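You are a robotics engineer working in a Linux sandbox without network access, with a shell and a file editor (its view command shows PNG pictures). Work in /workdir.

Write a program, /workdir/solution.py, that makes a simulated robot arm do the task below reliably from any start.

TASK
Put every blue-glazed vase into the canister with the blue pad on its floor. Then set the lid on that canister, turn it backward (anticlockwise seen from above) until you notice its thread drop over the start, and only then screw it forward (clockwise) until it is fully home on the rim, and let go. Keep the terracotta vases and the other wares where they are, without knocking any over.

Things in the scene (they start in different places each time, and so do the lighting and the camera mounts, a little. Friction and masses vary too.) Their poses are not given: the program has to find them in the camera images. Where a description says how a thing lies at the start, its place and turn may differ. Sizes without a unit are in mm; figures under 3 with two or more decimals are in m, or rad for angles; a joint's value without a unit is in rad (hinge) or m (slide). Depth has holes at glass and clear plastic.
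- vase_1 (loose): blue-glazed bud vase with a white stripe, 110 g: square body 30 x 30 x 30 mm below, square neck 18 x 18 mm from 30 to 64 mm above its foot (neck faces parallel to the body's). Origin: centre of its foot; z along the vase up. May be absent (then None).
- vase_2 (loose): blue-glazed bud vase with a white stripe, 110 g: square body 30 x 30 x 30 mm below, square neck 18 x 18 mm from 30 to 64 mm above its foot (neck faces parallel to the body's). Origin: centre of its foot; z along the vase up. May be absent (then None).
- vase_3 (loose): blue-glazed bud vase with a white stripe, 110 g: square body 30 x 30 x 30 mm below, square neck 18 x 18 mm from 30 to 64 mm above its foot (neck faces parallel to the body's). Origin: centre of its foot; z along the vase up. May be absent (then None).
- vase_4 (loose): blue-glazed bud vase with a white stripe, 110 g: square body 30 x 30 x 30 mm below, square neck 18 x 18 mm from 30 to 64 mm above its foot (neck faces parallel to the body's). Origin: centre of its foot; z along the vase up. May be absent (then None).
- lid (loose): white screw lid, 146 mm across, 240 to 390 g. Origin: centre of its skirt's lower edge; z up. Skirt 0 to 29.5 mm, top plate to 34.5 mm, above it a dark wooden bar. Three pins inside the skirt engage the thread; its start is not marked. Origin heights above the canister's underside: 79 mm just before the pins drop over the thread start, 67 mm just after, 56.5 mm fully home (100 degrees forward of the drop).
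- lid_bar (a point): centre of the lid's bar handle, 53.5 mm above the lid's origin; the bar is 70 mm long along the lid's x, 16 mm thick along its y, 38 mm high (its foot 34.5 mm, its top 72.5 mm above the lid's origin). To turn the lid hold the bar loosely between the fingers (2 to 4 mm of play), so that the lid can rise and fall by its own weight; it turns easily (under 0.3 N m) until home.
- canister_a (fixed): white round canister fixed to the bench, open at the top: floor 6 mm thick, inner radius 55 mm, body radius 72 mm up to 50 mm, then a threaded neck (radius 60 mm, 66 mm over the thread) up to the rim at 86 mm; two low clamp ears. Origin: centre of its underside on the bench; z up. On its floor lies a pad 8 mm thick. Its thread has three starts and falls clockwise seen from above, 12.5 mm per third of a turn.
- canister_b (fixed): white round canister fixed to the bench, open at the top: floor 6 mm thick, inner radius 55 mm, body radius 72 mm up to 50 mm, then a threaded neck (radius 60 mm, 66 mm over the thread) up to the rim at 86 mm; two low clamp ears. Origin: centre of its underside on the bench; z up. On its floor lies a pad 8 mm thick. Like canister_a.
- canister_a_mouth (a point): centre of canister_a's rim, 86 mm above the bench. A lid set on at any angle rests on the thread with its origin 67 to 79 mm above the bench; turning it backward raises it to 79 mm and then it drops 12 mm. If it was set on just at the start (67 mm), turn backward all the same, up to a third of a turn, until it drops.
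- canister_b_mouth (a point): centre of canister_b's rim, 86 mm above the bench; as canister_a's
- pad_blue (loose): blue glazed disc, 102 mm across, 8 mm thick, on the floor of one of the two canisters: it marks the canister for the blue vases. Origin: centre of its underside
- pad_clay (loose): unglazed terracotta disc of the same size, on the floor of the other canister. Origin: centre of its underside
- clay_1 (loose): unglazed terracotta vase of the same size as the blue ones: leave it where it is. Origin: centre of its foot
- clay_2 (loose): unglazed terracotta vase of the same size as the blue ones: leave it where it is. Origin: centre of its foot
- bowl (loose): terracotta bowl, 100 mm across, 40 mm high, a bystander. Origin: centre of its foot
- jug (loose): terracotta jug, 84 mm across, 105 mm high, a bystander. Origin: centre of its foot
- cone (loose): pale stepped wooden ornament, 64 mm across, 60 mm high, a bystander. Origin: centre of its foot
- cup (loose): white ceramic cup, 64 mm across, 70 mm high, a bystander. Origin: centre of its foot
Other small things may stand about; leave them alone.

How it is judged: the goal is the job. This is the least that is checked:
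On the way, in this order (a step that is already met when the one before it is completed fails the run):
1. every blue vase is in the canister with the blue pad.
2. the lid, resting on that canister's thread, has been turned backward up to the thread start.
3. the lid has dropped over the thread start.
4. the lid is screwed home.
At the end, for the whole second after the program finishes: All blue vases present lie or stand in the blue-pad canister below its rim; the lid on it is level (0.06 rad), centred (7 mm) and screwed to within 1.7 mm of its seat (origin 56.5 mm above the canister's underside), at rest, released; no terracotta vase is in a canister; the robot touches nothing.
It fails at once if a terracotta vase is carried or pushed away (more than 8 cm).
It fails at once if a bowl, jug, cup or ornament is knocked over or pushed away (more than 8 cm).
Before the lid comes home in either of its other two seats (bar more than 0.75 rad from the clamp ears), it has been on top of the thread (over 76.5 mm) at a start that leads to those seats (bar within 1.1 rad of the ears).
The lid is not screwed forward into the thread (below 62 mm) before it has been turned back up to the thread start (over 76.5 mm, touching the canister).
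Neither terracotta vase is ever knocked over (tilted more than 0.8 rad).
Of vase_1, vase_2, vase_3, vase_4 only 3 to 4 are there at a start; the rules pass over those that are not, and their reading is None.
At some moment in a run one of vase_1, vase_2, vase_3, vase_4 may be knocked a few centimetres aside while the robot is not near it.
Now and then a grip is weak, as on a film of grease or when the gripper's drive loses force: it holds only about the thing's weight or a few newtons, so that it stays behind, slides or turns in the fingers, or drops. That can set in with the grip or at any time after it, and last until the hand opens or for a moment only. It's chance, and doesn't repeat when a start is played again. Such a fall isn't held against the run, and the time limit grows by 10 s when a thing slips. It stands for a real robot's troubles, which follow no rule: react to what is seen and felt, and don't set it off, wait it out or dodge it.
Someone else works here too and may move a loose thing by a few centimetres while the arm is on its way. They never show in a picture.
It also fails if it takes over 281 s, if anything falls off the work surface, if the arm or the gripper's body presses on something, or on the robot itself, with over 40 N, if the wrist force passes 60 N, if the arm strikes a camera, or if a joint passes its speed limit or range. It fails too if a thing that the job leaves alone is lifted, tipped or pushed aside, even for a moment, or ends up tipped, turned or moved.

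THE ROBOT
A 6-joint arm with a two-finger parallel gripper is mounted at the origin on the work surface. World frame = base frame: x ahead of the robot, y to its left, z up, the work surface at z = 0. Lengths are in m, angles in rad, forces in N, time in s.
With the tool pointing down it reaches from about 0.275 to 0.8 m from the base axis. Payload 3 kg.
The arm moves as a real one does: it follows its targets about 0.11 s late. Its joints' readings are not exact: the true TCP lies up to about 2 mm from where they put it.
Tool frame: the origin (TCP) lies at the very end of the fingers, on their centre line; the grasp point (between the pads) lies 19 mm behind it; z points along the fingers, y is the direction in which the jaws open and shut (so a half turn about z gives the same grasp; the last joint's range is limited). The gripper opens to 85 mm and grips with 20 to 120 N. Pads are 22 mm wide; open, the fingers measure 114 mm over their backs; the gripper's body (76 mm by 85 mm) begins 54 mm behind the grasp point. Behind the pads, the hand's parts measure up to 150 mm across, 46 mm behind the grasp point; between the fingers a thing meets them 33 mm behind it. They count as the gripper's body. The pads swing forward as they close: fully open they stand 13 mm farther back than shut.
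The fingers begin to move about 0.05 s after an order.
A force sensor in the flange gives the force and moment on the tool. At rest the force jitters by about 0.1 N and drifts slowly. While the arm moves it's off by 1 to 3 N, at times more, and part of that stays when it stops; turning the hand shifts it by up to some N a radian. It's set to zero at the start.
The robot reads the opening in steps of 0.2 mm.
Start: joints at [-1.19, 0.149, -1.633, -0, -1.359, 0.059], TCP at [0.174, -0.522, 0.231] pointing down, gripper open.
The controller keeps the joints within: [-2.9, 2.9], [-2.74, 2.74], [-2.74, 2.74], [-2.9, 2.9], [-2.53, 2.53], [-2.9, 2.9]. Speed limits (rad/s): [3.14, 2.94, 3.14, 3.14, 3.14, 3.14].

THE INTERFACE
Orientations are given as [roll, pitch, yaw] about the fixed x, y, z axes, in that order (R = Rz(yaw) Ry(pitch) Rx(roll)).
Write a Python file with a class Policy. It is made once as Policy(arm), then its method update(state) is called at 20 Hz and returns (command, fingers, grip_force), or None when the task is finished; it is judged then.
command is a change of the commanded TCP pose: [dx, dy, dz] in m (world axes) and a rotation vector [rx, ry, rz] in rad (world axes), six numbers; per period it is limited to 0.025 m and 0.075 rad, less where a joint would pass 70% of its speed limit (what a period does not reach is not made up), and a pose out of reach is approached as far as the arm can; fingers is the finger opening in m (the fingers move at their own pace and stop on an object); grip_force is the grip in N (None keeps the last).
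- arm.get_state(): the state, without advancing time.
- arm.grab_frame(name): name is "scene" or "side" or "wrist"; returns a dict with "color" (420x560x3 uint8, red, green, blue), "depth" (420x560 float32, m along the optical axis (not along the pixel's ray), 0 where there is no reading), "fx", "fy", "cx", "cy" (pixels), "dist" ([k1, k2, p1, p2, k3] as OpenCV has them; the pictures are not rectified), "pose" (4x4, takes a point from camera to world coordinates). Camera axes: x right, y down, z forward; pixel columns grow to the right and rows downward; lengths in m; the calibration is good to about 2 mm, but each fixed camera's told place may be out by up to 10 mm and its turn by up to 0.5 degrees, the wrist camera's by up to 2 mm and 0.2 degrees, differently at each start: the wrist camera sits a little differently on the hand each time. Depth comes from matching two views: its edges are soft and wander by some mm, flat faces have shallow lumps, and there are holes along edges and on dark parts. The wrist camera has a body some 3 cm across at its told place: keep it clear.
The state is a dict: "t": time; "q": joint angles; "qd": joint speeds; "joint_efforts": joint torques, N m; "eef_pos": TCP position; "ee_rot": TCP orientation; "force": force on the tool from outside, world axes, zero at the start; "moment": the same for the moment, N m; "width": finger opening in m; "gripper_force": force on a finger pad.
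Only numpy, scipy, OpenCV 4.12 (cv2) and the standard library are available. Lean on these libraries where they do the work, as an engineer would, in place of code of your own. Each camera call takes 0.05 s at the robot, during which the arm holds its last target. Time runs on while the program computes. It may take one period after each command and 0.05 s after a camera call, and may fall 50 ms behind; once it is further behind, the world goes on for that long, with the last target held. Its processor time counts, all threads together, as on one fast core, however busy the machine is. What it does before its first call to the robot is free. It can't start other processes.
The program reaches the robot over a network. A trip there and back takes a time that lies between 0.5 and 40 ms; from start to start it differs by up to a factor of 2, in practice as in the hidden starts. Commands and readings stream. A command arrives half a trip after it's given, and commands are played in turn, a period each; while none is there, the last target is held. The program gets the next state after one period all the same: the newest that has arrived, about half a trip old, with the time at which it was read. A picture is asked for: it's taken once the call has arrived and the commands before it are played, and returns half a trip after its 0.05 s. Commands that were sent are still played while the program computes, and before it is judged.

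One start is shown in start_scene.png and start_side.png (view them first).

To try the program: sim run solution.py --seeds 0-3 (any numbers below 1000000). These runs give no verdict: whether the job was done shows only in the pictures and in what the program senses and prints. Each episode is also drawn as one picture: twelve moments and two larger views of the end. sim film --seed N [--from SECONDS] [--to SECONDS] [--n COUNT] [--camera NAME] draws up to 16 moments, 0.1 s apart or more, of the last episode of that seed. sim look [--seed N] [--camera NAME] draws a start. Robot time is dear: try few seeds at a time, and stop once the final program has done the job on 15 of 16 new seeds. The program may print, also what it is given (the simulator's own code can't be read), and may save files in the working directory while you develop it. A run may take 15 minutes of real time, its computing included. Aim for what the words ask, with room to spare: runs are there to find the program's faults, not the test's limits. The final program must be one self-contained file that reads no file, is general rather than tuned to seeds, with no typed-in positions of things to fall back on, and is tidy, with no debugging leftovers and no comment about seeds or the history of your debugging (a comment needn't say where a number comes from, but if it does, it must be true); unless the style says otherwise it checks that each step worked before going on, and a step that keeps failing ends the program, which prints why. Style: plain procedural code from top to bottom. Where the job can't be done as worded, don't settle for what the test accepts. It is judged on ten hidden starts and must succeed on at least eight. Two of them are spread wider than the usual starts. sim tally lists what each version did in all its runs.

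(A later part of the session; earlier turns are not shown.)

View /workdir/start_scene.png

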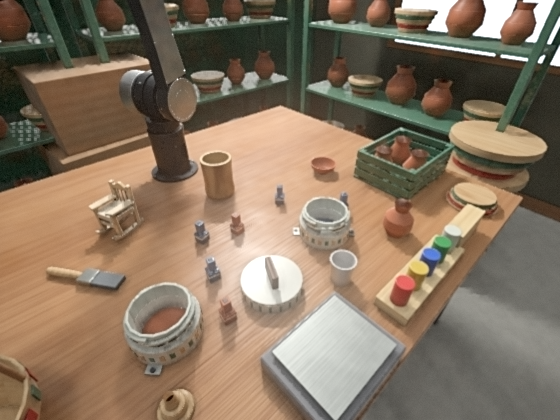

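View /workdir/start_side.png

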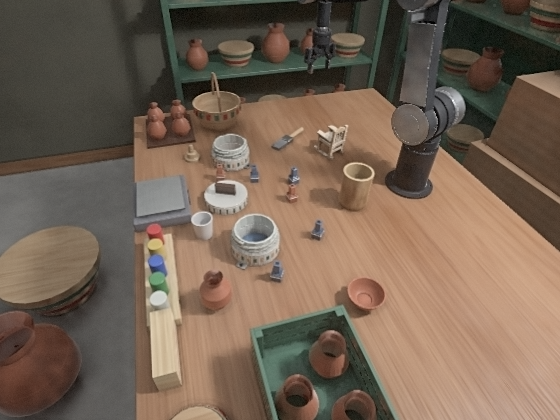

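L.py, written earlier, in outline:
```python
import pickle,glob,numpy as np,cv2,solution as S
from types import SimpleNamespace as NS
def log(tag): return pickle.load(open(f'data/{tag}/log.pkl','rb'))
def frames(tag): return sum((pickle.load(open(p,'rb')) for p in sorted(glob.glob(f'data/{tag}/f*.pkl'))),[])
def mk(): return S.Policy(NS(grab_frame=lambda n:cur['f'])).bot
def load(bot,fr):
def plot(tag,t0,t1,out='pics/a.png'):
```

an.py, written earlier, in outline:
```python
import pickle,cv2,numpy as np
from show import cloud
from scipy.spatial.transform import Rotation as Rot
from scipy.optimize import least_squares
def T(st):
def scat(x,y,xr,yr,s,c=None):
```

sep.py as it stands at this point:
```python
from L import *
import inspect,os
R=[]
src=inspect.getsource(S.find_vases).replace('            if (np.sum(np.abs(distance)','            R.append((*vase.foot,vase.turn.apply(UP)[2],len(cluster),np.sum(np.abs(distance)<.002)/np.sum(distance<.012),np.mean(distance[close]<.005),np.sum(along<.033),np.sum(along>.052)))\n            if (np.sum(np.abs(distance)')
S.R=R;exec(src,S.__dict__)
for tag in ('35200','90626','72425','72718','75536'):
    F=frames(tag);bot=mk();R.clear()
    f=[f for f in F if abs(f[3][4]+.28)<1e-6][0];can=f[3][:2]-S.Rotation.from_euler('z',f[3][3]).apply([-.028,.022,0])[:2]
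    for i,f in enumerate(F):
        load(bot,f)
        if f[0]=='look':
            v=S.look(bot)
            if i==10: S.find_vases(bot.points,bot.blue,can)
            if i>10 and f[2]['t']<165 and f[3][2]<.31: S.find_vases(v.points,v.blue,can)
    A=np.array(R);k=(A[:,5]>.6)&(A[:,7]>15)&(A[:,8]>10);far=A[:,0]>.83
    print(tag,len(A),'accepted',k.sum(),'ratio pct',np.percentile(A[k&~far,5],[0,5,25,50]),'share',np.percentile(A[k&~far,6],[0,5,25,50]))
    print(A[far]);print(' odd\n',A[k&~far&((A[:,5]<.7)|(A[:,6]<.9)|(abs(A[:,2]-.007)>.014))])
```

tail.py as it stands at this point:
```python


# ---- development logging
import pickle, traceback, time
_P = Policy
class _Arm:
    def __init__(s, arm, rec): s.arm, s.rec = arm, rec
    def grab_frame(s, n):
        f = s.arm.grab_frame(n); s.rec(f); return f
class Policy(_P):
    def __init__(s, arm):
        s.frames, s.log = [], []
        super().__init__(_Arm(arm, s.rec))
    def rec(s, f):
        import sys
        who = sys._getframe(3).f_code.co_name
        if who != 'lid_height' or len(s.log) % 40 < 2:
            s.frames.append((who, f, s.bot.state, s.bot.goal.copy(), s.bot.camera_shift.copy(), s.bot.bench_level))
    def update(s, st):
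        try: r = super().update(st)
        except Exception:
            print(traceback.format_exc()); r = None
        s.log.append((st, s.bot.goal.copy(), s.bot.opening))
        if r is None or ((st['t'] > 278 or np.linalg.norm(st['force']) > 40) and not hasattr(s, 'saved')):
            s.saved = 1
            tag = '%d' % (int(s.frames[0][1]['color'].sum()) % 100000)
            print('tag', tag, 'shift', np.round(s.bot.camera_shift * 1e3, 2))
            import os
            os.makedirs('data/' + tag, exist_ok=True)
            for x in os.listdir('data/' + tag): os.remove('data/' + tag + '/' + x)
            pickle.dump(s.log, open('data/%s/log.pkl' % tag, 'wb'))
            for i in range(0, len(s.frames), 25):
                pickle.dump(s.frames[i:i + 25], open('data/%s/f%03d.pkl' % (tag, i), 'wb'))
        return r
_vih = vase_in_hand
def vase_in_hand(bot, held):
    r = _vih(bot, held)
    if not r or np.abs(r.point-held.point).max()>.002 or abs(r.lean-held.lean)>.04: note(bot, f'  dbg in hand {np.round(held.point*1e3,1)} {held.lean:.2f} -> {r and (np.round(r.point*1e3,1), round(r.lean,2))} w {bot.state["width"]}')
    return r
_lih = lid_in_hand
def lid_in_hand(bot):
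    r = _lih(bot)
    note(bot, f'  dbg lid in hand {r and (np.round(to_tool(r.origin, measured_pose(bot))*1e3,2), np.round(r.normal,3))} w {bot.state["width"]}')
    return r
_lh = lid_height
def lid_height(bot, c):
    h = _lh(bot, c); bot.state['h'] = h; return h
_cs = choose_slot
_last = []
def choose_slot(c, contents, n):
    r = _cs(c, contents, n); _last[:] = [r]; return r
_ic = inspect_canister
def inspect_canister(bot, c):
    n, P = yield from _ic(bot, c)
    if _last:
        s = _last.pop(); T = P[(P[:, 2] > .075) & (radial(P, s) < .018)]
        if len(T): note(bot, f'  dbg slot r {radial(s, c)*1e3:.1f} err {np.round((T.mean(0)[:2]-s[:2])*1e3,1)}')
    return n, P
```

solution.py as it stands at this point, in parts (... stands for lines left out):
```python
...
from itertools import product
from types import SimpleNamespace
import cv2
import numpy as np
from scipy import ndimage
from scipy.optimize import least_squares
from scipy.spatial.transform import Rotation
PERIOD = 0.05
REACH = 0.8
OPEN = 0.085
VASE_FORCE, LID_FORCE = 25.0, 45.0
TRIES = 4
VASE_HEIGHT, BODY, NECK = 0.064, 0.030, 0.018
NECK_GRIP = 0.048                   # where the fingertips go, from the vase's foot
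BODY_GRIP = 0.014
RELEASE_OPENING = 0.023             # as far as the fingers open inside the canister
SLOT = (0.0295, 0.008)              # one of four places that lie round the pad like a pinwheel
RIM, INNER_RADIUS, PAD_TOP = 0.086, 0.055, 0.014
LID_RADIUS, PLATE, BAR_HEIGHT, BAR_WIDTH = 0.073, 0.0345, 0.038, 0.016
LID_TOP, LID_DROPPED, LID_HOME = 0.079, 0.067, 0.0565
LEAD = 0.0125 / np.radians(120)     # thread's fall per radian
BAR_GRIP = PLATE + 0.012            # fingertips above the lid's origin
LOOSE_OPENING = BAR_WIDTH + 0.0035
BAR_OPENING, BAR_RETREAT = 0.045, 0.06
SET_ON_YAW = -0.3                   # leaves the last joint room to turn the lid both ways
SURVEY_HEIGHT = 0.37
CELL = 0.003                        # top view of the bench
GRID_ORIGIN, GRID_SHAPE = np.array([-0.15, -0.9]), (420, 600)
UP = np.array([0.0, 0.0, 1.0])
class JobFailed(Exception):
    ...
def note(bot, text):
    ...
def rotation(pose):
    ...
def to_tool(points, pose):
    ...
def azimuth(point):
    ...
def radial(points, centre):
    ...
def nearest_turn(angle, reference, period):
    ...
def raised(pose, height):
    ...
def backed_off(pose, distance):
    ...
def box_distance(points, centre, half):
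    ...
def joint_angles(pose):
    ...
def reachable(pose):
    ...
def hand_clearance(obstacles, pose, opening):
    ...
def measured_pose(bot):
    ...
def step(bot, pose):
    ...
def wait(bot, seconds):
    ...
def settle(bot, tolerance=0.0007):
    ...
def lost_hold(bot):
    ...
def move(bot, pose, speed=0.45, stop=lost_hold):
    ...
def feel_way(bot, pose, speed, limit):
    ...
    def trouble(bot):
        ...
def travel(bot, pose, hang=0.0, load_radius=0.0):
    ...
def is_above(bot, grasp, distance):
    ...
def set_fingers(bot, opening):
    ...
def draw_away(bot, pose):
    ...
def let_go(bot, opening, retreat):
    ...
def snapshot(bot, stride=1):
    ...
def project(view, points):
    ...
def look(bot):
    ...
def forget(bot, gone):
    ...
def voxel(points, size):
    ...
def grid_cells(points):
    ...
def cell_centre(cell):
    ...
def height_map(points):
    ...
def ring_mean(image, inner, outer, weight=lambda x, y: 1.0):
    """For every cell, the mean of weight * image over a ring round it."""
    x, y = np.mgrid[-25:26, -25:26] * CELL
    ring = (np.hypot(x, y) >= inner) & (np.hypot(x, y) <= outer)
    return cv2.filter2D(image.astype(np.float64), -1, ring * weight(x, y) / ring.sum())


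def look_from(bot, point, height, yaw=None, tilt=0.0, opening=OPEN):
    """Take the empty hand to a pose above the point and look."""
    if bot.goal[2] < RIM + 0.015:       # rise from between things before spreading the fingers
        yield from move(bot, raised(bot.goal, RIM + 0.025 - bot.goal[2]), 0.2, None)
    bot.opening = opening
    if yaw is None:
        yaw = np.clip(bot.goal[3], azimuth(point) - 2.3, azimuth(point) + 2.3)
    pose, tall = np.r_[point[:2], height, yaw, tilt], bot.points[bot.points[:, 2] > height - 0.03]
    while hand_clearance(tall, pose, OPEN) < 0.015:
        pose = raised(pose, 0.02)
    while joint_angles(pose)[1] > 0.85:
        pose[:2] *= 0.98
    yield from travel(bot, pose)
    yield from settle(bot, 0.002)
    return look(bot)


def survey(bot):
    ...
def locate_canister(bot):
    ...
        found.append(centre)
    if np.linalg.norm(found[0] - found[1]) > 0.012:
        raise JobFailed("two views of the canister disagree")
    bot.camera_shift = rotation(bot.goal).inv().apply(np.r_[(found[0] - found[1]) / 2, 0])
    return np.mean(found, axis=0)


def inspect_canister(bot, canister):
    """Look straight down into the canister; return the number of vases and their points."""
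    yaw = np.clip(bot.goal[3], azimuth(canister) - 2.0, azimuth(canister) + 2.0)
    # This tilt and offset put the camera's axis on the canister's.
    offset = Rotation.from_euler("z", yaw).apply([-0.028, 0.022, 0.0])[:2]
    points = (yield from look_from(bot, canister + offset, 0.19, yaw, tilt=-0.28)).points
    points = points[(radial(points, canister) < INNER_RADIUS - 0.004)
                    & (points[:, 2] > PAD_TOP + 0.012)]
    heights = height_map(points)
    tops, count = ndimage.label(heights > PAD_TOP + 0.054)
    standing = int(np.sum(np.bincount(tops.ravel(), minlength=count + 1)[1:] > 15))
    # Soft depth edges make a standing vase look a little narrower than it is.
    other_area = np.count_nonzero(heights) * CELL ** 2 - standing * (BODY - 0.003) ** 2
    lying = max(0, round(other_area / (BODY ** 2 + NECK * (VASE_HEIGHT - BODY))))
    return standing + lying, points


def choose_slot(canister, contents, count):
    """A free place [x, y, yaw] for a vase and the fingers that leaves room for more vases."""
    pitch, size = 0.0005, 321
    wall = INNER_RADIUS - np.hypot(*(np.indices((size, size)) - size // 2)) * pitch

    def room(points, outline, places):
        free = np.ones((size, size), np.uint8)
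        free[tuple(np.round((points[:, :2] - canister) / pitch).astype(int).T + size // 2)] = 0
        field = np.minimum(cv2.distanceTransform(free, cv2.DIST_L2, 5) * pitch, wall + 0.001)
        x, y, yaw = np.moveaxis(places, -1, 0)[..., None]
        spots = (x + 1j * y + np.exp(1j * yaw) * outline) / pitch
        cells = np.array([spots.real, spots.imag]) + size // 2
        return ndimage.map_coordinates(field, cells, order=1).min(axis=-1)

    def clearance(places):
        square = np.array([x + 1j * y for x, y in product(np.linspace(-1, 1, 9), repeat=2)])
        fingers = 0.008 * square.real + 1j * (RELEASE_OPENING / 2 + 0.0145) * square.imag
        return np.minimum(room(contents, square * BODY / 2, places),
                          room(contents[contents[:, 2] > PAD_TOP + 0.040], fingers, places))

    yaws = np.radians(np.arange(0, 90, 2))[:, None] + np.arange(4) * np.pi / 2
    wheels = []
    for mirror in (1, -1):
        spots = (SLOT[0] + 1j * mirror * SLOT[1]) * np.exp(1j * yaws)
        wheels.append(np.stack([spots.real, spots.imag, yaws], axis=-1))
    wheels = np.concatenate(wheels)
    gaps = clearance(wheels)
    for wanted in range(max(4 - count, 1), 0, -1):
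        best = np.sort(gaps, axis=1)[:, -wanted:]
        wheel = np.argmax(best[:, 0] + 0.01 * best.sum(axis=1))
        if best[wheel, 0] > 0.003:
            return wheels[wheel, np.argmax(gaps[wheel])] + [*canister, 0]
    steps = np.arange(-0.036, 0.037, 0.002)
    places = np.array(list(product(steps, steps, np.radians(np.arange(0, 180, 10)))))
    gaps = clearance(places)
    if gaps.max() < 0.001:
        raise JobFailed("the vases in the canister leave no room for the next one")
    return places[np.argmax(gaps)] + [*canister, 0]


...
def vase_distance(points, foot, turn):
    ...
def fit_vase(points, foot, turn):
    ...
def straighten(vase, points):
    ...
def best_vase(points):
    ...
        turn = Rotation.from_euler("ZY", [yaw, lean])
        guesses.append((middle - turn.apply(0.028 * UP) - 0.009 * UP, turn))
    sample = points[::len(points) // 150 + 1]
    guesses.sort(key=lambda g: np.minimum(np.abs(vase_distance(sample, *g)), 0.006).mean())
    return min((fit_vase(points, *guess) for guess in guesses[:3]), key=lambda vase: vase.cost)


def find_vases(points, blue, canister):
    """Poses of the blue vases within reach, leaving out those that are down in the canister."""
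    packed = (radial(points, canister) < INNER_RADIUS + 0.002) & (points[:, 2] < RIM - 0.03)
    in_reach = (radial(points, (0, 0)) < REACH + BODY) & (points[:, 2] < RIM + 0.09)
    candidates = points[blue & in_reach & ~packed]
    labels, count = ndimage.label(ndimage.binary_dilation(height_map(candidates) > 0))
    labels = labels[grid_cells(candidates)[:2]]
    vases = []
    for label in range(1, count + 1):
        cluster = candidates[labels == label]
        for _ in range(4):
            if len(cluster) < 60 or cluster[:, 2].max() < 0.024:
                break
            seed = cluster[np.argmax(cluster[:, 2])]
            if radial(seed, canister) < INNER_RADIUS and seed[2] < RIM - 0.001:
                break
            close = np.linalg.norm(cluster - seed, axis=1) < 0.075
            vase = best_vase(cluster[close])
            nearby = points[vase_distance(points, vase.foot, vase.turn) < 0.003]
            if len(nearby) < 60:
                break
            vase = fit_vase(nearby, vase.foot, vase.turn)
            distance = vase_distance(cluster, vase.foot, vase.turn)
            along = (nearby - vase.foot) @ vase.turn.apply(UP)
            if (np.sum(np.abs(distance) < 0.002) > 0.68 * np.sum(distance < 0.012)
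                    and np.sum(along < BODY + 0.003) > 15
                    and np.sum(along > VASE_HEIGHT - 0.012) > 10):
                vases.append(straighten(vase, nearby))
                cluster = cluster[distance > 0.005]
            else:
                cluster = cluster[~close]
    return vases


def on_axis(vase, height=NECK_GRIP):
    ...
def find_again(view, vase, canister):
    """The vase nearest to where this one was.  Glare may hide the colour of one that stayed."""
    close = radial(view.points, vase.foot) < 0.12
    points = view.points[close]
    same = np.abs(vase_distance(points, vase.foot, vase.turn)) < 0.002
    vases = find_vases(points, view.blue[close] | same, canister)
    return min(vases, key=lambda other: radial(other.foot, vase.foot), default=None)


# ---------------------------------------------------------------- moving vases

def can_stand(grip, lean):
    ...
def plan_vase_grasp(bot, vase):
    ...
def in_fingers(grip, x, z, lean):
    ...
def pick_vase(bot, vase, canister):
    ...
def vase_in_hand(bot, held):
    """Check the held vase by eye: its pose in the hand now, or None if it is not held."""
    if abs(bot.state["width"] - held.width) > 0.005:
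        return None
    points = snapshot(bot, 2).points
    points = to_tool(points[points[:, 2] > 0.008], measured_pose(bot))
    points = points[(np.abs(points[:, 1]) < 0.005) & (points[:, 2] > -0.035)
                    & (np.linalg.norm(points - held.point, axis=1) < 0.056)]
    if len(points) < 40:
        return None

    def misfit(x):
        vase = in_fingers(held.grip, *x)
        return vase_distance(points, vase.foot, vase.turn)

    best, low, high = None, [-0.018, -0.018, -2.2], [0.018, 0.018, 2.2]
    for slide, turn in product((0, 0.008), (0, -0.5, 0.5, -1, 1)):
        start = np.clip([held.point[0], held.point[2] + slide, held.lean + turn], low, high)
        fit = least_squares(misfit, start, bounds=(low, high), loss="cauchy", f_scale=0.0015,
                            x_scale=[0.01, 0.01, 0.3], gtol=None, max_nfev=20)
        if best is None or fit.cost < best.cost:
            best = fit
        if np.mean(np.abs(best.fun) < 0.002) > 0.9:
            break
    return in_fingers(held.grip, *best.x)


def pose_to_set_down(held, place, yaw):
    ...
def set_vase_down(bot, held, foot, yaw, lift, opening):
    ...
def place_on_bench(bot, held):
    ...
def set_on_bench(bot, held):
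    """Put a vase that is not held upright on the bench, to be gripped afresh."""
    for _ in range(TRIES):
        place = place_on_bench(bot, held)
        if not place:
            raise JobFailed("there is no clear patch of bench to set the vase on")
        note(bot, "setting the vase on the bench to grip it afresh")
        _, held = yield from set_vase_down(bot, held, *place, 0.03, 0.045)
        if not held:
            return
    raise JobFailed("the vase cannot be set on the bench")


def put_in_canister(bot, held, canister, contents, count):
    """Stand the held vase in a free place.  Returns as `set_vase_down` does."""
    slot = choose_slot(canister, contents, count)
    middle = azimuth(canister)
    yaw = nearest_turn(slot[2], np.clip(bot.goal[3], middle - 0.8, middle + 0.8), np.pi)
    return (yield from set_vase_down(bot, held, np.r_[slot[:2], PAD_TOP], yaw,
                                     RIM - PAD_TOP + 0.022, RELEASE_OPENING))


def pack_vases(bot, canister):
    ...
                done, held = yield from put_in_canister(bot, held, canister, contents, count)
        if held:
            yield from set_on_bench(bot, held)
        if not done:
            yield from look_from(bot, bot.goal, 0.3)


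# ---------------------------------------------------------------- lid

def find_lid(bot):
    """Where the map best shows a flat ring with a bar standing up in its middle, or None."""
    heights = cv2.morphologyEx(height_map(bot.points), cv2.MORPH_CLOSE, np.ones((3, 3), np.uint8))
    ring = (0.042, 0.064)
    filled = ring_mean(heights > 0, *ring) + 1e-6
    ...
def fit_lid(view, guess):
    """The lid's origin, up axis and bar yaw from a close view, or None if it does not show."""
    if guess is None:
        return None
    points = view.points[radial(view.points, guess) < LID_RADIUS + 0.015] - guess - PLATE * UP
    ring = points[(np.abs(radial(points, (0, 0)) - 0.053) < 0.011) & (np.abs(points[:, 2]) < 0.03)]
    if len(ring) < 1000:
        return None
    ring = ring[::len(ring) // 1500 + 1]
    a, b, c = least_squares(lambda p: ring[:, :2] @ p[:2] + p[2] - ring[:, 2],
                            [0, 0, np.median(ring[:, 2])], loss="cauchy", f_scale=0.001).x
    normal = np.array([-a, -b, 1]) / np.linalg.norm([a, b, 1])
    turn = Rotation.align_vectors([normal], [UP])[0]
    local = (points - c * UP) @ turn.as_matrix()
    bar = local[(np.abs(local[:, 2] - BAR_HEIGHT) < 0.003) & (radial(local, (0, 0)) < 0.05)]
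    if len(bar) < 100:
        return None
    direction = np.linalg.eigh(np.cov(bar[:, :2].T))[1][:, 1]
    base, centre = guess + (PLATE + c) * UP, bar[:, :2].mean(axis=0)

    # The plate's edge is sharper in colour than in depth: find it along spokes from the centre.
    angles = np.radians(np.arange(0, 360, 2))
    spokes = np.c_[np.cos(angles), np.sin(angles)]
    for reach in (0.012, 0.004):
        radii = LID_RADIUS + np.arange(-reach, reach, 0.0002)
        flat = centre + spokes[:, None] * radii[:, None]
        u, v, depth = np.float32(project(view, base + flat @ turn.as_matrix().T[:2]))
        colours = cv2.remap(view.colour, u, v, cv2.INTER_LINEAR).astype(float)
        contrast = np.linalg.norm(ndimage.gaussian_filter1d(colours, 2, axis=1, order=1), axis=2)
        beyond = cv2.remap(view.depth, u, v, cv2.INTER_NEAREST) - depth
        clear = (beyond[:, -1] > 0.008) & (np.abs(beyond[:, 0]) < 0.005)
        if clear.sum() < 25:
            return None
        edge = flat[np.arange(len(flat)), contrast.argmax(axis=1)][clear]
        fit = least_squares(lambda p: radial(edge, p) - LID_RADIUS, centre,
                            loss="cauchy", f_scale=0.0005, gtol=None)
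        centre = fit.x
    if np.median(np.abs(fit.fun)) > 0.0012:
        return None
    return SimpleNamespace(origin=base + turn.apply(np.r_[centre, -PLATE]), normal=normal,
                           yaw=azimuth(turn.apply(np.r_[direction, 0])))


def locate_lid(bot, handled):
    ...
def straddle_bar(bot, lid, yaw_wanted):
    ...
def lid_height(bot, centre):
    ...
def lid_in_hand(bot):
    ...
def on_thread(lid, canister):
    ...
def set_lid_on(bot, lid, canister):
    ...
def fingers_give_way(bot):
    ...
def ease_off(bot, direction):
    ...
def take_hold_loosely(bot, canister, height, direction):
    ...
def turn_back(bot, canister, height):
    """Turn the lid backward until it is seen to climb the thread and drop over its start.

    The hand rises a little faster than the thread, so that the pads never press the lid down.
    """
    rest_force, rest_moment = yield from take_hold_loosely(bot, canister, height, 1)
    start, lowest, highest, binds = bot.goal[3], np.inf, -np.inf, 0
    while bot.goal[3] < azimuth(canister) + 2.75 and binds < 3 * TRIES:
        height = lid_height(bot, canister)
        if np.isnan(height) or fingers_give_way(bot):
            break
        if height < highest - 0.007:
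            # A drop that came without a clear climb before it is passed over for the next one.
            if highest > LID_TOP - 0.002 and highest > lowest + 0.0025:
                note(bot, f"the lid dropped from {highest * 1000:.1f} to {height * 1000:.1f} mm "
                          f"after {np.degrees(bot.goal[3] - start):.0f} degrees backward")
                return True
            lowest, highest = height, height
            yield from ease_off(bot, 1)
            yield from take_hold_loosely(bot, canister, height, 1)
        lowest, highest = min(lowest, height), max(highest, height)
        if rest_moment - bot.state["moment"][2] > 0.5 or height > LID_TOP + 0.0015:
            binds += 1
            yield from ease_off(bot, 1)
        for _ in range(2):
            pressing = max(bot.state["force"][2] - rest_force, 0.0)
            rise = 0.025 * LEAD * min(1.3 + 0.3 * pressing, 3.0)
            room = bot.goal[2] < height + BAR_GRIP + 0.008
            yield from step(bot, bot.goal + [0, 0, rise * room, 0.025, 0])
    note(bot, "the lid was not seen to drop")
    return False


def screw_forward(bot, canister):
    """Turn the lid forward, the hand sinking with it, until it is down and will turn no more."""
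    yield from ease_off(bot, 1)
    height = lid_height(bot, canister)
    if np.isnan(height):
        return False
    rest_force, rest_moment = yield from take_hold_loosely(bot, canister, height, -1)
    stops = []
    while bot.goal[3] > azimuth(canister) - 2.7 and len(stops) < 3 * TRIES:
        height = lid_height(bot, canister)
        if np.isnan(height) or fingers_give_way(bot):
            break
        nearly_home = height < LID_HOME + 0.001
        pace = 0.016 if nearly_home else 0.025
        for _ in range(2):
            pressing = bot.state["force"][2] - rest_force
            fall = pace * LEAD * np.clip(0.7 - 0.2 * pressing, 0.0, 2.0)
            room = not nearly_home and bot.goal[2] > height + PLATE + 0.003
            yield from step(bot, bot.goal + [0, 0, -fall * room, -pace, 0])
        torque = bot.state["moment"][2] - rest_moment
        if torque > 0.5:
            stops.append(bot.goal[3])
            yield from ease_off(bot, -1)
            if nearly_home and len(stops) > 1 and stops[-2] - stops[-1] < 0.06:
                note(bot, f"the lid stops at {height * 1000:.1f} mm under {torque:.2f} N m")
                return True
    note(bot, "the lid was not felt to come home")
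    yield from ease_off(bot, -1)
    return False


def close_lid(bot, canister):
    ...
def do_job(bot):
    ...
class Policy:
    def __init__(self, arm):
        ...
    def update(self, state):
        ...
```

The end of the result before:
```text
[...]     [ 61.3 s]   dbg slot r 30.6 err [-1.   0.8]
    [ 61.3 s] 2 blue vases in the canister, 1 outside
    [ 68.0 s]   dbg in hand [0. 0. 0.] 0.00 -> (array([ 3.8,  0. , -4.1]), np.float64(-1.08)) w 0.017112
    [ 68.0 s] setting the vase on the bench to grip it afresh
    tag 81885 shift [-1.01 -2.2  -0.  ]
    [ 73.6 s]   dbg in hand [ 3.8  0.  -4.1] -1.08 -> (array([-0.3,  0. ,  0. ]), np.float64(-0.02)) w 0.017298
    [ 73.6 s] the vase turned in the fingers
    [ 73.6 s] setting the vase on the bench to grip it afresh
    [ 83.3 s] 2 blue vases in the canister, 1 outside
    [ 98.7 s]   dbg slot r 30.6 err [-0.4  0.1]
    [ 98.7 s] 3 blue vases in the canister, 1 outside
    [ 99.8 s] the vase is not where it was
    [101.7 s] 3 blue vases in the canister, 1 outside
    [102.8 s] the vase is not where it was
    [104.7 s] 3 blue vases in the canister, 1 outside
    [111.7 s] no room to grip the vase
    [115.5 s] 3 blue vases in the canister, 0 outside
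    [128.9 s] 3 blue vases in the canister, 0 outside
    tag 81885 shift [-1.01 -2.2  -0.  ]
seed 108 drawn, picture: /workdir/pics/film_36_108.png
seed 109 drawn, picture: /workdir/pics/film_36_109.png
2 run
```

```bash
cd /workdir; python3 -c "
from L import *
from an import scat
for s,g,o in log('46611'):
    if 63.9<s['t']<65.3: print('%.2f'%s['t'],s['eef_pos']*1e3,g[3:],s['force'],s['moment'])
ims=[];bot=mk()
F=frames('46611');G=frames('81885')
def can(F):
    f=[f for f in F if abs(f[3][4]+.28)<1e-6][0];return f[3][:2]-S.Rotation.from_euler('z',f[3][3]).apply([-.028,.022,0])[:2]
c=can(F);print(c)
f=[f for f in F if 51<f[2]['t']<52][0];load(bot,f);P=S.look(bot).points;P=P[(S.radial(P,c)<.051)&(P[:,2]>.026)];print('slot',(S.choose_slot(c,P,2)-[*c,0])*[1e3,1e3,1])
ims.append(scat((P[:,0]-c[0])*1e3,(P[:,1]-c[1])*1e3,(-60,60),(-60,60),4))
for f in [f for f in G if f[0]=='vase_in_hand' and 67<f[2]['t']<74]:
    load(bot,f);P=S.to_tool(S.snapshot(bot,2).points,S.measured_pose(bot));P=P[abs(P[:,1])<.005]*1e3
    ims.append(scat(P[:,0],-P[:,2],(-50,70),(-70,50),4))
cv2.imwrite('pics/a.png',np.hstack(ims))
print('---')
for s,g,o in log('81885'):
    if np.linalg.norm(s['force'])>14: print('%.2f'%s['t'],s['eef_pos']*1e3,g*[1e3,1e3,1e3,1,1],s['force'],s['moment'],s['width'])
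c=can(G);bot=mk()
for f in G:
    load(bot,f)
    if f[0]=='look':
        v=S.look(bot)
        if 98<f[2]['t']<113:
            k=bot.blue&(S.radial(bot.points,c)<.08)&(bot.points[:,2]>.082)
            print(f[2]['t'],f[3],k.sum(),[((x.foot-[*c,0])*1e3,x.turn.apply(S.UP)) for x in S.find_vases(bot.points,bot.blue,c) if S.radial(x.foot,c)<.1])
sheet([f for f in F if 51<f[2]['t']<68 ][:1]+[f for f in F if 61<f[2]['t']<76][:3]+[f for f in G if 98<f[2]['t']<113][:8],'pics/c.png')
"
```

View /workdir/pics/a.png

View /workdir/pics/c.png

```text
63.92 [ 563.28 -261.28  154.43] [0. 0.] [-0.67 -0.99 -1.24] [-0.02  0.02  0.  ]
63.97 [ 563.23 -261.27  153.09] [0. 0.] [-0.99 -1.33 -0.72] [-0.03  0.03 -0.01]
64.02 [ 563.21 -261.26  151.57] [0. 0.] [-0.82 -0.54 -0.57] [-0.02  0.02 -0.01]
64.07 [ 563.2  -261.26  149.86] [0. 0.] [-0.69 -0.67 -1.04] [-0.01  0.01 -0.  ]
64.12 [ 563.21 -261.26  147.94] [0. 0.] [-0.99 -0.67 -0.97] [-0.01  0.01 -0.  ]
64.17 [ 563.22 -261.26  145.79] [0. 0.] [-1.04 -1.42 -0.9 ] [-0.02  0.02 -0.01]
64.22 [ 563.22 -261.26  143.43] [0. 0.] [-1.09 -1.61 -0.64] [-0.03  0.03  0.01]
64.27 [ 563.22 -261.26  140.86] [0. 0.] [-0.69 -1.62 -0.6 ] [-0.03  0.02 -0.  ]
64.32 [ 563.22 -261.26  138.1 ] [0. 0.] [-0.72 -0.98 -1.38] [-0.02  0.02  0.  ]
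64.37 [ 563.22 -261.26  135.19] [0. 0.] [-0.66 -1.22 -0.64] [-0.02  0.02  0.01]
64.42 [ 563.22 -261.25  132.14] [0. 0.] [-0.3  -1.02 -0.59] [-0.01  0.01  0.01]
64.47 [ 563.22 -261.25  128.97] [0. 0.] [-1.02 -1.08 -0.69] [-0.02  0.02  0.  ]
64.52 [ 563.22 -261.25  125.7 ] [0. 0.] [-0.95 -0.94 -0.79] [-0.01  0.02 -0.  ]
64.57 [ 563.22 -261.25  122.35] [0. 0.] [-0.72 -1.15 -0.54] [-0.02  0.02 -0.  ]
64.62 [ 563.22 -261.25  118.94] [0. 0.] [-1.24 -0.82 -1.1 ] [-0.02  0.02 -0.01]
64.67 [ 563.22 -261.25  115.51] [0. 0.] [-0.52 -1.2  -0.76] [-0.03  0.02 -0.01]
64.72 [ 563.22 -261.25  112.06] [0. 0.] [-1.42 -0.86 -0.96] [-0.03  0.01 -0.  ]
64.77 [ 563.22 -261.25  108.62] [0. 0.] [-1.55 -1.27 -1.16] [-0.02  0.04 -0.01]
64.82 [ 563.22 -261.25  105.22] [0. 0.] [-1.41 -1.43 -0.97] [-0.02  0.04 -0.  ]
64.87 [ 563.22 -261.25  101.87] [0. 0.] [-1.46 -1.65 -1.19] [-0.02  0.02 -0.  ]
64.92 [ 563.22 -261.25   98.6 ] [0. 0.] [-1.36 -1.44 -1.41] [-0.02  0.03  0.02]
64.97 [ 563.23 -261.24   95.43] [0. 0.] [-1.68 -1.54 -0.84] [-0.02  0.02 -0.02]
65.02 [ 563.24 -261.24   92.39] [0. 0.] [-0.95 -0.24  3.5 ] [ 0.07 -0.12  0.01]
65.07 [ 564.5  -261.76   90.82] [0. 0.] [ 2.56 -0.7  26.44] [-0.2  -0.47  0.03]
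65.12 [ 565.84 -262.31   90.06] [0. 0.] [ 4.44 -1.95 27.72] [-0.5  -0.73  0.06]
65.17 [ 565.89 -262.32   90.03] [0. 0.] [ 2.65 -1.71 23.48] [-0.41 -0.51  0.06]
65.22 [ 565.64 -262.22   90.33] [0. 0.] [ 1.85 -1.37 17.18] [-0.31 -0.36  0.03]
65.27 [ 564.81 -261.89   90.66] [0. 0.] [ 1.51 -0.59 16.76] [-0.19 -0.24  0.04]
[ 0.53 -0.25]
slot [29.5 -8.   0. ]
---
72.63 [694.56 127.17  49.02] [693.02 129.55  40.57  -2.26  -0.49] [ 8.82  9.38 47.51] [-1.83  1.34  0.13] 0.017298
72.68 [694.49 127.85  48.69] [693.02 129.55  40.57  -2.26  -0.49] [11.79  5.32 52.74] [-3.15  0.86  0.7 ] 0.017298
72.73 [694.4  128.13  48.62] [693.02 129.55  40.57  -2.26  -0.49] [10.91  4.2  50.18] [-3.02  0.89  0.66] 0.017298
72.78 [694.4  128.19  48.63] [693.02 129.55  40.57  -2.26  -0.49] [11.16  3.86 47.34] [-2.95  0.77  0.69] 0.017298
72.83 [694.4  128.2   48.63] [693.02 129.55  40.57  -2.26  -0.49] [10.93  3.86 47.31] [-2.95  0.78  0.67] 0.017298
72.88 [694.4  128.2   48.63] [693.02 129.55  40.57  -2.26  -0.49] [11.03  3.78 47.59] [-2.97  0.78  0.68] 0.017298
72.93 [694.4  128.2   48.64] [693.02 129.55  40.57  -2.26  -0.49] [10.78  3.79 47.69] [-2.96  0.76  0.67] 0.017298
72.98 [694.4  128.2   48.63] [693.02 129.55  40.57  -2.26  -0.49] [10.78  3.5  47.57] [-2.96  0.77  0.69] 0.017298
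73.03 [694.4  128.2   48.63] [693.02 129.55  40.57  -2.26  -0.49] [11.1   3.83 47.55] [-2.95  0.78  0.68] 0.017298
73.08 [694.4  128.2   48.63] [693.02 129.55  40.57  -2.26  -0.49] [10.93  3.89 47.34] [-2.95  0.78  0.67] 0.017298
73.13 [694.4  128.2   48.63] [693.02 129.55  40.57  -2.26  -0.49] [10.76  3.78 47.69] [-2.95  0.78  0.69] 0.017298
73.18 [694.4  128.2   48.63] [693.02 129.55  40.57  -2.26  -0.49] [10.9   3.79 47.58] [-2.95  0.79  0.67] 0.017298
73.23 [694.4  128.2   48.63] [693.02 129.55  40.57  -2.26  -0.49] [10.64  3.81 47.53] [-2.96  0.77  0.67] 0.017298
73.28 [694.4  128.2   48.63] [693.02 129.55  40.57  -2.26  -0.49] [10.73  3.66 47.38] [-2.96  0.78  0.67] 0.017298
73.33 [694.4  128.2   48.64] [693.02 129.55  40.57  -2.26  -0.49] [10.79  3.76 47.41] [-2.97  0.76  0.68] 0.017298
73.38 [694.4  128.2   48.63] [693.02 129.55  40.57  -2.26  -0.49] [11.01  3.72 47.47] [-2.95  0.78  0.68] 0.017298
73.43 [694.4  128.2   48.63] [693.02 129.55  40.57  -2.26  -0.49] [10.95  3.72 47.44] [-2.96  0.77  0.67] 0.017298
73.48 [694.4  128.2   48.63] [693.02 129.55  40.57  -2.26  -0.49] [11.    3.81 47.69] [-2.95  0.78  0.69] 0.017298
73.53 [694.4  128.2   48.63] [693.02 129.55  40.57  -2.26  -0.49] [10.88  3.56 47.35] [-2.96  0.78  0.68] 0.017298
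73.58 [694.4  128.2   48.64] [693.02 129.55  42.43  -2.26  -0.49] [10.82  3.84 47.24] [-2.96  0.78  0.67] 0.017298
73.68 [694.4  128.2   48.63] [693.02 129.55  47.9   -2.26  -0.49] [10.93  3.92 47.58] [-2.95  0.78  0.67] 0.017298
73.73 [694.4  128.2   48.63] [693.02 129.55  56.59  -2.26  -0.49] [10.84  3.69 47.52] [-2.96  0.77  0.68] 0.017298
73.78 [694.41 128.22  48.68] [693.02 129.55  67.93  -2.26  -0.49] [ 9.91  2.4  39.51] [-2.65  0.58  0.66] 0.017298
98.7 [ 0.54 -0.04  0.19 -1.64 -0.28] 0 [(array([-45.88,   7.53,  14.02]), array([0., 0., 1.]))]
99.7583 [ 0.47 -0.06  0.16 -1.64  0.  ] 0 [(array([-46.14,   7.78,  13.73]), array([0., 0., 1.]))]
100.7083 [ 0.47 -0.06  0.3  -1.64  0.  ] 0 [(array([-27.5 ,   9.51,  76.71]), array([-0.69, -0.1 , -0.72]))]
101.6583 [ 0.54 -0.04  0.19 -1.64 -0.28] 0 [(array([-40.21,   7.19,  13.11]), array([-0.15,  0.01,  0.99]))]
102.825 [ 0.47 -0.06  0.16 -1.64  0.  ] 0 [(array([-46.54,   8.09,  14.86]), array([0., 0., 1.]))]
103.775 [ 0.47 -0.06  0.3  -1.64  0.  ] 0 [(array([-40.08,   6.64,  12.82]), array([-0.14,  0.02,  0.99]))]
104.6833 [ 0.54 -0.04  0.19 -1.64 -0.28] 0 [(array([-40.15,   0.27,  27.31]), array([-0.12,  0.15,  0.98]))]
107.1583 [ 0.47 -0.06  0.16 -1.64  0.  ] 0 [(array([-40.18,   0.49,  28.95]), array([-0.13,  0.14,  0.98]))]
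111.6917 [ 0.5  -0.07  0.11 -0.11  0.72] 0 []
```

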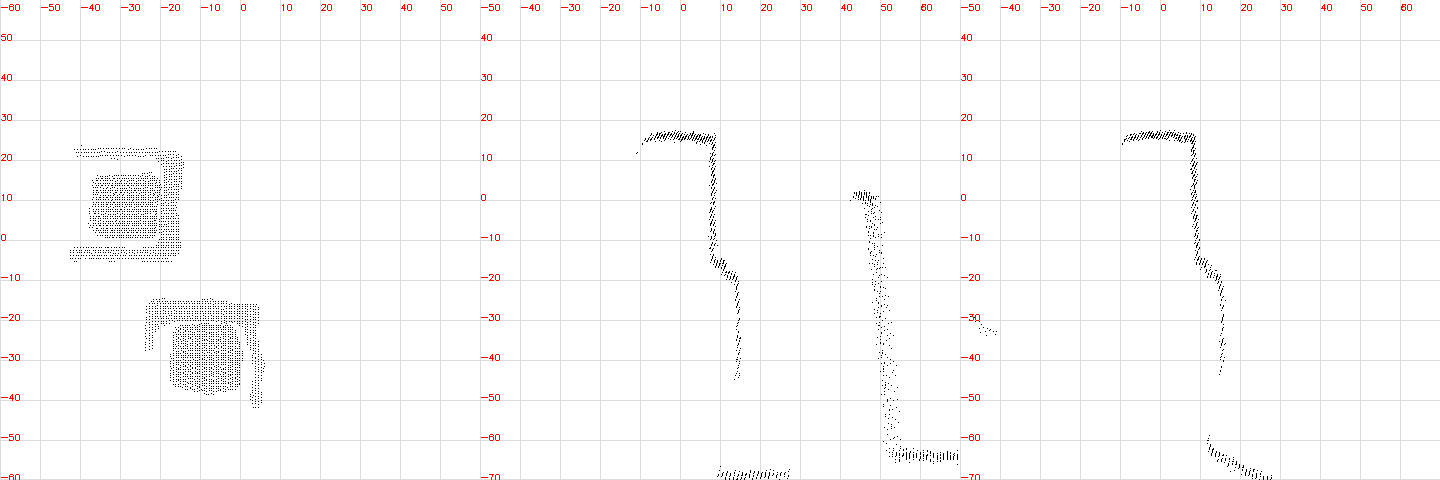

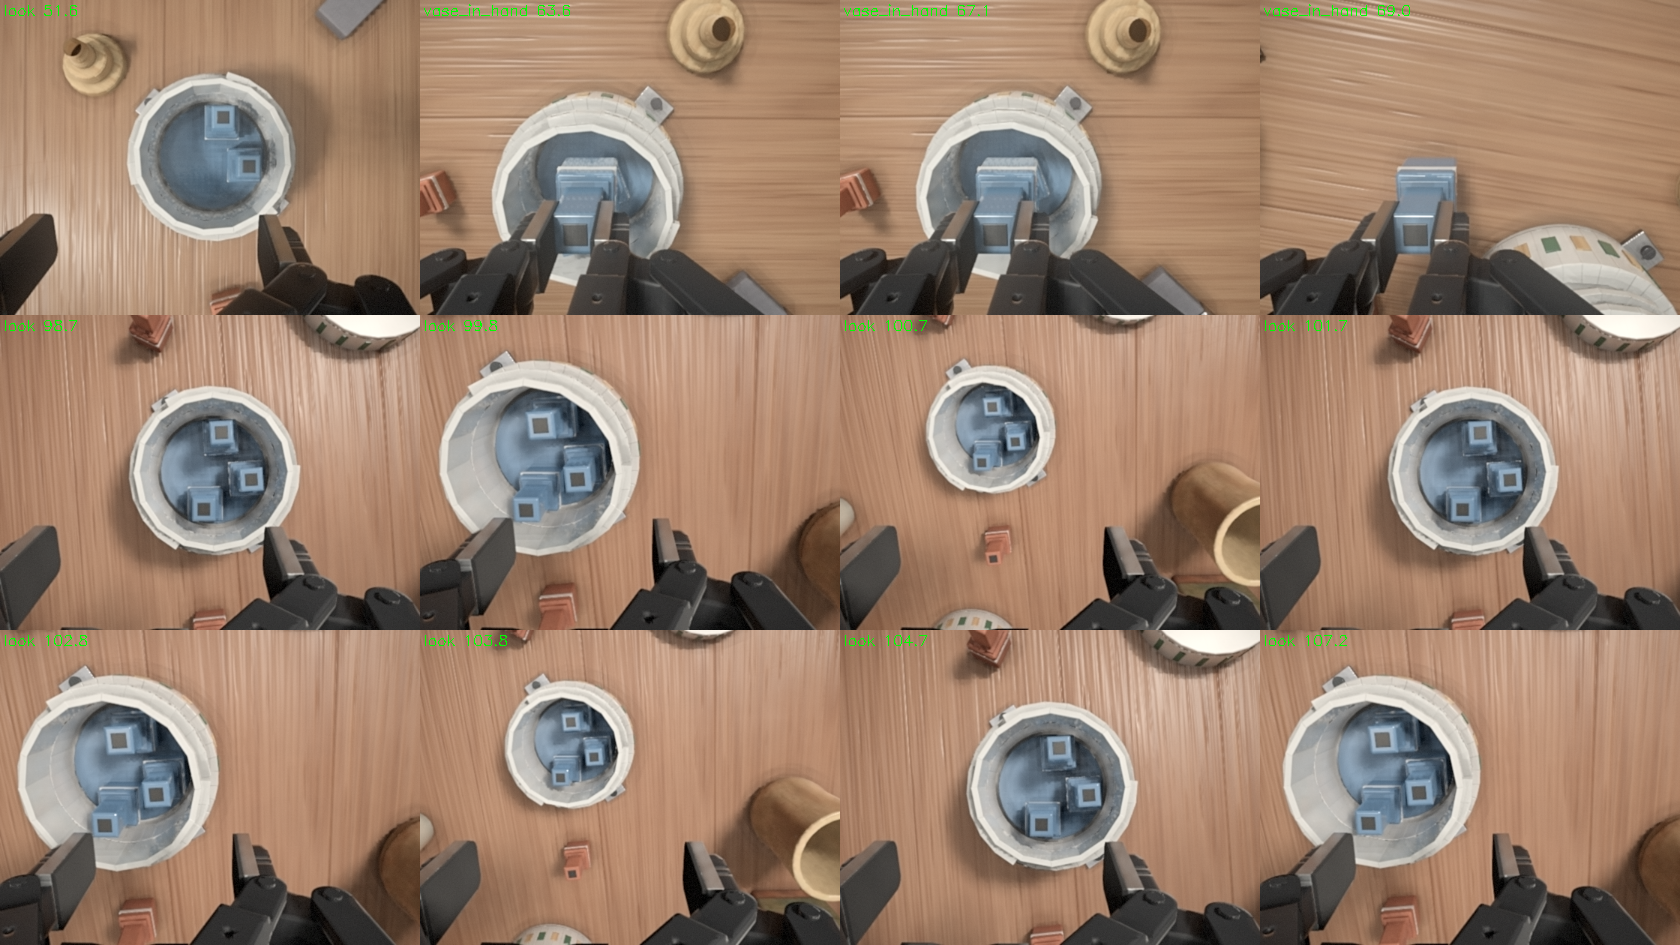

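```bash
cd /workdir; cp solution.py v1.py; python3 - <<'E'
s=open('solution.py').read()
def rep(a,b):
    global s
    assert s.count(a)==1,a
    s=s.replace(a,b)
def between(a,b,new):
    global s
    i=s.index(a);j=s.index(b,i);s=s[:i]+new+s[j:]
rep("yaw=None, tilt=0.0, opening=OPEN","yaw=None, opening=OPEN")
rep("    pose, tall = np.r_[point[:2], height, yaw, tilt], bot","    pose, tall = np.r_[point[:2], height, yaw, 0.0], bot")
between("def inspect_canister","    pitch, size = 0.0005",'''def pose_to_look_in(bot, canister):
    """A hand pose from which the camera sees the whole pad, past the fingers and any vase."""
    yaw = np.clip(bot.goal[3], azimuth(canister) - 1.6, azimuth(canister) + 1.6)
    offset = Rotation.from_euler("z", yaw).apply([-0.057, 0.022, 0.0])[:2]
    return np.r_[canister + offset, 0.19, yaw, 0.0]


def contents_of(points, canister):
    return points[(radial(points, canister) < INNER_RADIUS - 0.004)
                  & (points[:, 2] > PAD_TOP + 0.012) & (points[:, 2] < RIM + 0.035)]


def standing_vases(contents):
    """Poses of the vases that stand on the pad, from their top faces."""
    tops = contents[np.abs(contents[:, 2] - PAD_TOP - VASE_HEIGHT) < 0.004]
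    labels, count = ndimage.label(height_map(tops) > 0)
    labels, vases = labels[grid_cells(tops)[:2]], []
    for label in range(1, count + 1):
        centre, sides, angle = cv2.minAreaRect(tops[labels == label, :2].astype(np.float32) * 1000)
        if min(sides) > 600 * NECK:
            vases.append(SimpleNamespace(foot=np.r_[np.array(centre) / 1000, PAD_TOP],
                                         turn=Rotation.from_euler("z", angle, degrees=True)))
    return vases


def count_vases(contents):
    """Standing vases count by their tops, lying ones by the area that is covered besides."""
    standing = len(standing_vases(contents))
    standing_area = (BODY - 0.003) ** 2     # soft depth edges make a vase look narrower
    other_area = np.count_nonzero(height_map(contents)) * CELL ** 2 - standing * standing_area
    return standing + max(0, round(other_area / (BODY ** 2 + NECK * (VASE_HEIGHT - BODY))))


def choose_slot(canister, contents):
    """A free place [x, y, yaw] for a vase and the fingers, and how many vases there is room for."""
''')
between("    for wanted in range(max(4 - count","# -------",'''    for wanted in (4, 3, 2, 1):
        best = np.sort(gaps, axis=1)[:, -wanted:]
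        wheel = np.argmax(best[:, 0] + 0.01 * best.sum(axis=1))
        if best[wheel, 0] > 0.003:
            return wheels[wheel, np.argmax(gaps[wheel])] + [*canister, 0], wanted
    steps = np.arange(-0.036, 0.037, 0.002)
    places = np.array(list(product(steps, steps, np.radians(np.arange(0, 180, 10)))))
    gaps = clearance(places)
    return places[np.argmax(gaps)] + [*canister, 0], int(gaps.max() > 0.0015)


''')
between("    packed = (radial(points, canister)","    labels, count = ndimage.label(ndimage.binary_dil",'''    aside, heights = radial(points, canister), points[:, 2]
    # The glazed wall mirrors the blue of the pad and of the vases.
    walled = (aside < LID_RADIUS) & (heights < np.where(aside > INNER_RADIUS - 0.003,
                                                        RIM + 0.003, RIM - 0.03))
    in_reach = (radial(points, (0, 0)) < REACH + BODY) & (heights < RIM + 0.09)
    candidates = points[blue & in_reach & ~walled]
''')
between("            along = (nearby - vase.foot)","                vases.append(straighten",'''            if looks_like(vase, cluster, points):
''')
rep("            distance = vase_distance(cluster, vase.foot, vase.turn)\n","")
rep("cluster = cluster[distance > 0.005]","cluster = cluster[vase_distance(cluster, vase.foot, vase.turn) > 0.005]")
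rep("def find_vases(",'''def looks_like(vase, cluster, points):
    """Whether the blue cluster lies on the vase, with a body and a neck that stands free."""
    off = vase_distance(cluster, vase.foot, vase.turn)
    points = points[radial(points, vase.foot) < 0.08]
    distance = vase_distance(points, vase.foot, vase.turn)
    along = (points - vase.foot) @ vase.turn.apply(UP)
    body = np.sum((distance < 0.003) & (along < BODY + 0.003))
    neck = np.sum((distance < 0.003) & (along > NECK_GRIP))
    round_neck = np.sum((np.abs(distance - 0.007) < 0.003) & (along > NECK_GRIP))
    return (np.sum(np.abs(off) < 0.002) > 0.68 * np.sum(off < 0.012)
            and body > 15 and neck > 10 and round_neck < 0.5 * neck)


def find_vases(''')
between("    close = radial(view.points, vase.foot) < 0.12","    return min(vases",'''    points = view.points
    if radial(vase.foot, canister) < INNER_RADIUS and vase.foot[2] == PAD_TOP:
        vases = standing_vases(contents_of(points, canister))
    else:
        close = radial(points, vase.foot) < 0.12
        same = np.abs(vase_distance(points[close], vase.foot, vase.turn)) < 0.002
        vases = find_vases(points[close], view.blue[close] | same, canister)
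''')
rep('''    if len(points) < 40:
        return None

''','''    if len(points) < 40:
        return None

    # Keep the unbroken outline that runs from between the pads; the rest is background.
    cells = tuple(((points[:, ::2] + 0.08) / 0.002).astype(int).T)
    outline = np.zeros((80, 80), bool)
    outline[cells] = True
    labels = ndimage.label(ndimage.binary_dilation(outline, np.ones((3, 3))))[0][cells]
    between_pads = np.linalg.norm(points - held.point, axis=1) < 0.026
    points = points[np.isin(labels, labels[between_pads])]
    if len(points) < 40:
        return None

''')
rep("*place, 0.03, 0.045)","*place, 0.06, 0.045)")
between("def put_in_canister","# ---------------------------------------------------------------- lid",'''def put_in_canister(bot, held, canister):
    """Look for a free place and stand the held vase there.  Returns as `set_vase_down` does."""
    if not (yield from travel(bot, pose_to_look_in(bot, canister), VASE_HEIGHT - 0.012, 0.03)):
        note(bot, "the vase slipped out of the fingers")
        return False, None
    yield from settle(bot, 0.002)
    contents = contents_of(snapshot(bot).points, canister)
    slot, room = choose_slot(canister, contents)
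    if not room or contents[:, 2].max(initial=0.0) > RIM:
        note(bot, "there is no free place in the canister")
        return False, held
    middle = azimuth(canister)
    yaw = nearest_turn(slot[2], np.clip(bot.goal[3], middle - 0.8, middle + 0.8), np.pi)
    return (yield from set_vase_down(bot, held, np.r_[slot[:2], PAD_TOP], yaw,
                                     RIM - PAD_TOP + 0.022, RELEASE_OPENING))


def vase_in_the_way(bot, canister, contents, waiting):
    """A packed vase that must be moved over to make room for those waiting, or None."""
    room, best = choose_slot(canister, contents)[1], None
    if room < waiting:
        for vase in standing_vases(contents):
            others = contents[vase_distance(contents, vase.foot, vase.turn) > 0.004]
            room_after = choose_slot(canister, others)[1] - 1
            if room_after > room and plan_vase_grasp(bot, vase):
                room, best = room_after, vase
    return best


def pack_vases(bot, canister):
    """Move blue vases until a fresh survey shows none outside the canister."""
    packed, total, tries = 0, 3, 0
    fresh = True                # nothing has been handled since the last survey
    while True:
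        pose = pose_to_look_in(bot, canister)
        contents = contents_of((yield from look_from(bot, pose, pose[2], pose[3])).points, canister)
        count, below_rim = count_vases(contents), contents[:, 2].max(initial=0.0) < RIM
        vases = find_vases(bot.points, bot.blue, canister)
        note(bot, f"{count} blue vases in the canister, {len(vases)} outside")
        if count > packed:
            packed, tries = count, 0
        if fresh and not vases and below_rim and count >= total:
            return
        if tries > 2 * TRIES:
            raise JobFailed(f"only {count} blue vases could be put into the canister")
        tries, fresh = tries + 1, not vases
        if not vases:
            yield from survey(bot)
            continue

        vase = vase_in_the_way(bot, canister, contents, min(len(vases), 4 - count))
        from_outside = below_rim and not vase
        if vase:
            note(bot, "moving a packed vase over to make room")
        else:
            vases.sort(key=lambda vase: radial(vase.foot, canister))
            within_grasp = (vase for vase in vases if plan_vase_grasp(bot, vase))
            vase = next(within_grasp, vases[tries % len(vases)])
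        held, done = (yield from pick_vase(bot, vase, canister)), False
        if held and from_outside:
            total = max(total, min(count + 1, 4))
        if held and held.width == NECK and abs(held.lean) < 0.15:
            done, held = yield from put_in_canister(bot, held, canister)
        if held:
            yield from set_on_bench(bot, held)
        if not done:
            yield from look_from(bot, bot.goal, 0.3)


''')
rep("height < LID_HOME + 0.001\n","height < LID_HOME + 0.002\n")
rep("height > LID_TOP + 0.0015","height > LID_TOP + 0.003")
open('solution.py','w').write(s)
s=open('tail.py').read()
s=s[:s.index("_cs = choose_slot")]
open('tail.py','w').write(s)
E
cat > sep.py <<'E'
from L import *
import inspect,os
R=[]
src=inspect.getsource(S.looks_like).replace('    return (np.sum','    R.append((*vase.foot,vase.turn.apply(UP)[2],np.sum(np.abs(off)<.002)/max(1,np.sum(off<.012)),body,neck,round_neck/max(neck,1)))\n    return (np.sum')
S.R=R;exec(src,S.__dict__)
for tag in ('35200','81885','46611','41517','72718','75536'):
    F=frames(tag);bot=mk();R.clear();out=[]
    f=[f for f in F if abs(f[3][4]+.28)<1e-6][0];can=f[3][:2]-S.Rotation.from_euler('z',f[3][3]).apply([-.028,.022,0])[:2]
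    for i,f in enumerate(F):
        load(bot,f)
        if f[0]=='look' and f[2]['t']<165:
            v=S.look(bot)
            if abs(f[3][4]+.28)<1e-6: S.find_vases(bot.points,bot.blue,can);out.append(S.count_vases(S.contents_of(v.points,can)))
            elif i>10 and f[3][2]<.17: S.find_vases(v.points,v.blue,can)
        if f[0]=='vase_in_hand' and tag in('81885','46611','41517'):
            r=S.vase_in_hand(bot,S.in_fingers(.048,0,0,0));print('   ',round(f[2]['t']),r and (r.point[::2]*1e3).round(1),r and round(r.lean,2),end=';')
    A=np.array(R);k=(A[:,4]>.68)&(A[:,5]>15)&(A[:,6]>10)
    print('\n',tag,out,len(A),k.sum(),np.percentile(A[k,7],[50,90,100]));print(A[k&(A[:,7]>.2)])
E
python3 sep.py
```

```text

 35200 [0, 1, 1, 2, 2, 2, 2, 3, 4, 4] 51 41 [0.   0.   1.34]
[[  0.39  -0.17   0.01   0.51   0.79 440.    59.     1.34]]
    24 [0.3 0.3] -0.01;    28 [-0.1  4.4] 0.0;    51 [0.2 0.2] -0.0;    54 [0.2 0.2] -0.0;    68 [-0.7  0.3] -0.01;    74 [-0.3  0. ] -0.02;    77 [-0.4  0.2] -0.01;    90 [0.1 0.2] -0.01;    93 [0.1 0.2] -0.01;
 81885 [0, 1, 1, 2, 2, 3, 3, 3, 3, 3] 25 25 [0. 0. 0.]
[]
    25 [-0.1  0.3] -0.01;    28 [-0.1  5.9] -0.01;    42 [-0.2  0.3] -0.0;    45 [-0.2  0.3] 0.0;    60 [-0.1  0.2] -0.0;    64 [-0.2  0.3] -0.0;    67 [-0.2  0.1] -0.0;    69 [-0.1  0.3] 0.0;    82 [0.5 2.3] -0.01;    85 [0.5 2.4] -0.0;
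 46611 [0, 1, 2, 2, 3, 3] 25 24 [0.   0.   0.01]
[]
    24 [-0.4  0.4] -0.0;    34 [-0.7  0.4] -0.0;    37 [-0.6  0.5] -0.01;    51 [-1.1  0.2] 0.01;    60 [-1.   0.4] 0.0;    62 [-1.1  0.4] 0.0;    74 [-0.8  0.4] -0.0;    84 [-0.6  0.4] 0.0;    87 [-0.5  0.4] -0.0;
 41517 [0, 0, 1, 1, 2, 2, 3, 3, 3, 3, 3, 3, 3, 3] 60 58 [0.   0.25 0.28]
[[  0.59   0.14   0.01   0.01   0.94 523.   214.     0.27]
 [  0.59   0.14   0.01   0.02   0.92 548.   215.     0.25]
 [  0.59   0.13   0.01   0.02   0.89 572.   225.     0.25]
 [  0.59   0.14   0.02   0.01   0.91 559.   238.     0.25]
 [  0.59   0.14   0.02   0.01   0.87 572.   238.     0.26]
 [  0.59   0.14   0.02   0.01   0.87 588.   242.     0.25]
 [  0.59   0.14   0.02   0.     0.88 619.   260.     0.27]
 [  0.59   0.14   0.01   0.02   0.86 589.   238.     0.28]
 [  0.59   0.14   0.01   0.01   0.85 610.   246.     0.28]]

 72718 [0, 1, 2, 2, 2, 2, 3, 4, 4] 46 43 [0.   0.   0.23]
[[   0.55   -0.16    0.      0.4     0.82 3073.   1308.      0.23]]

 75536 [0, 0, 0, 0, 1, 1, 1, 1, 2, 2] 64 57 [0.   0.   0.32]
[[  0.38  -0.09   0.     1.     0.78 536.    96.     0.32]]
```

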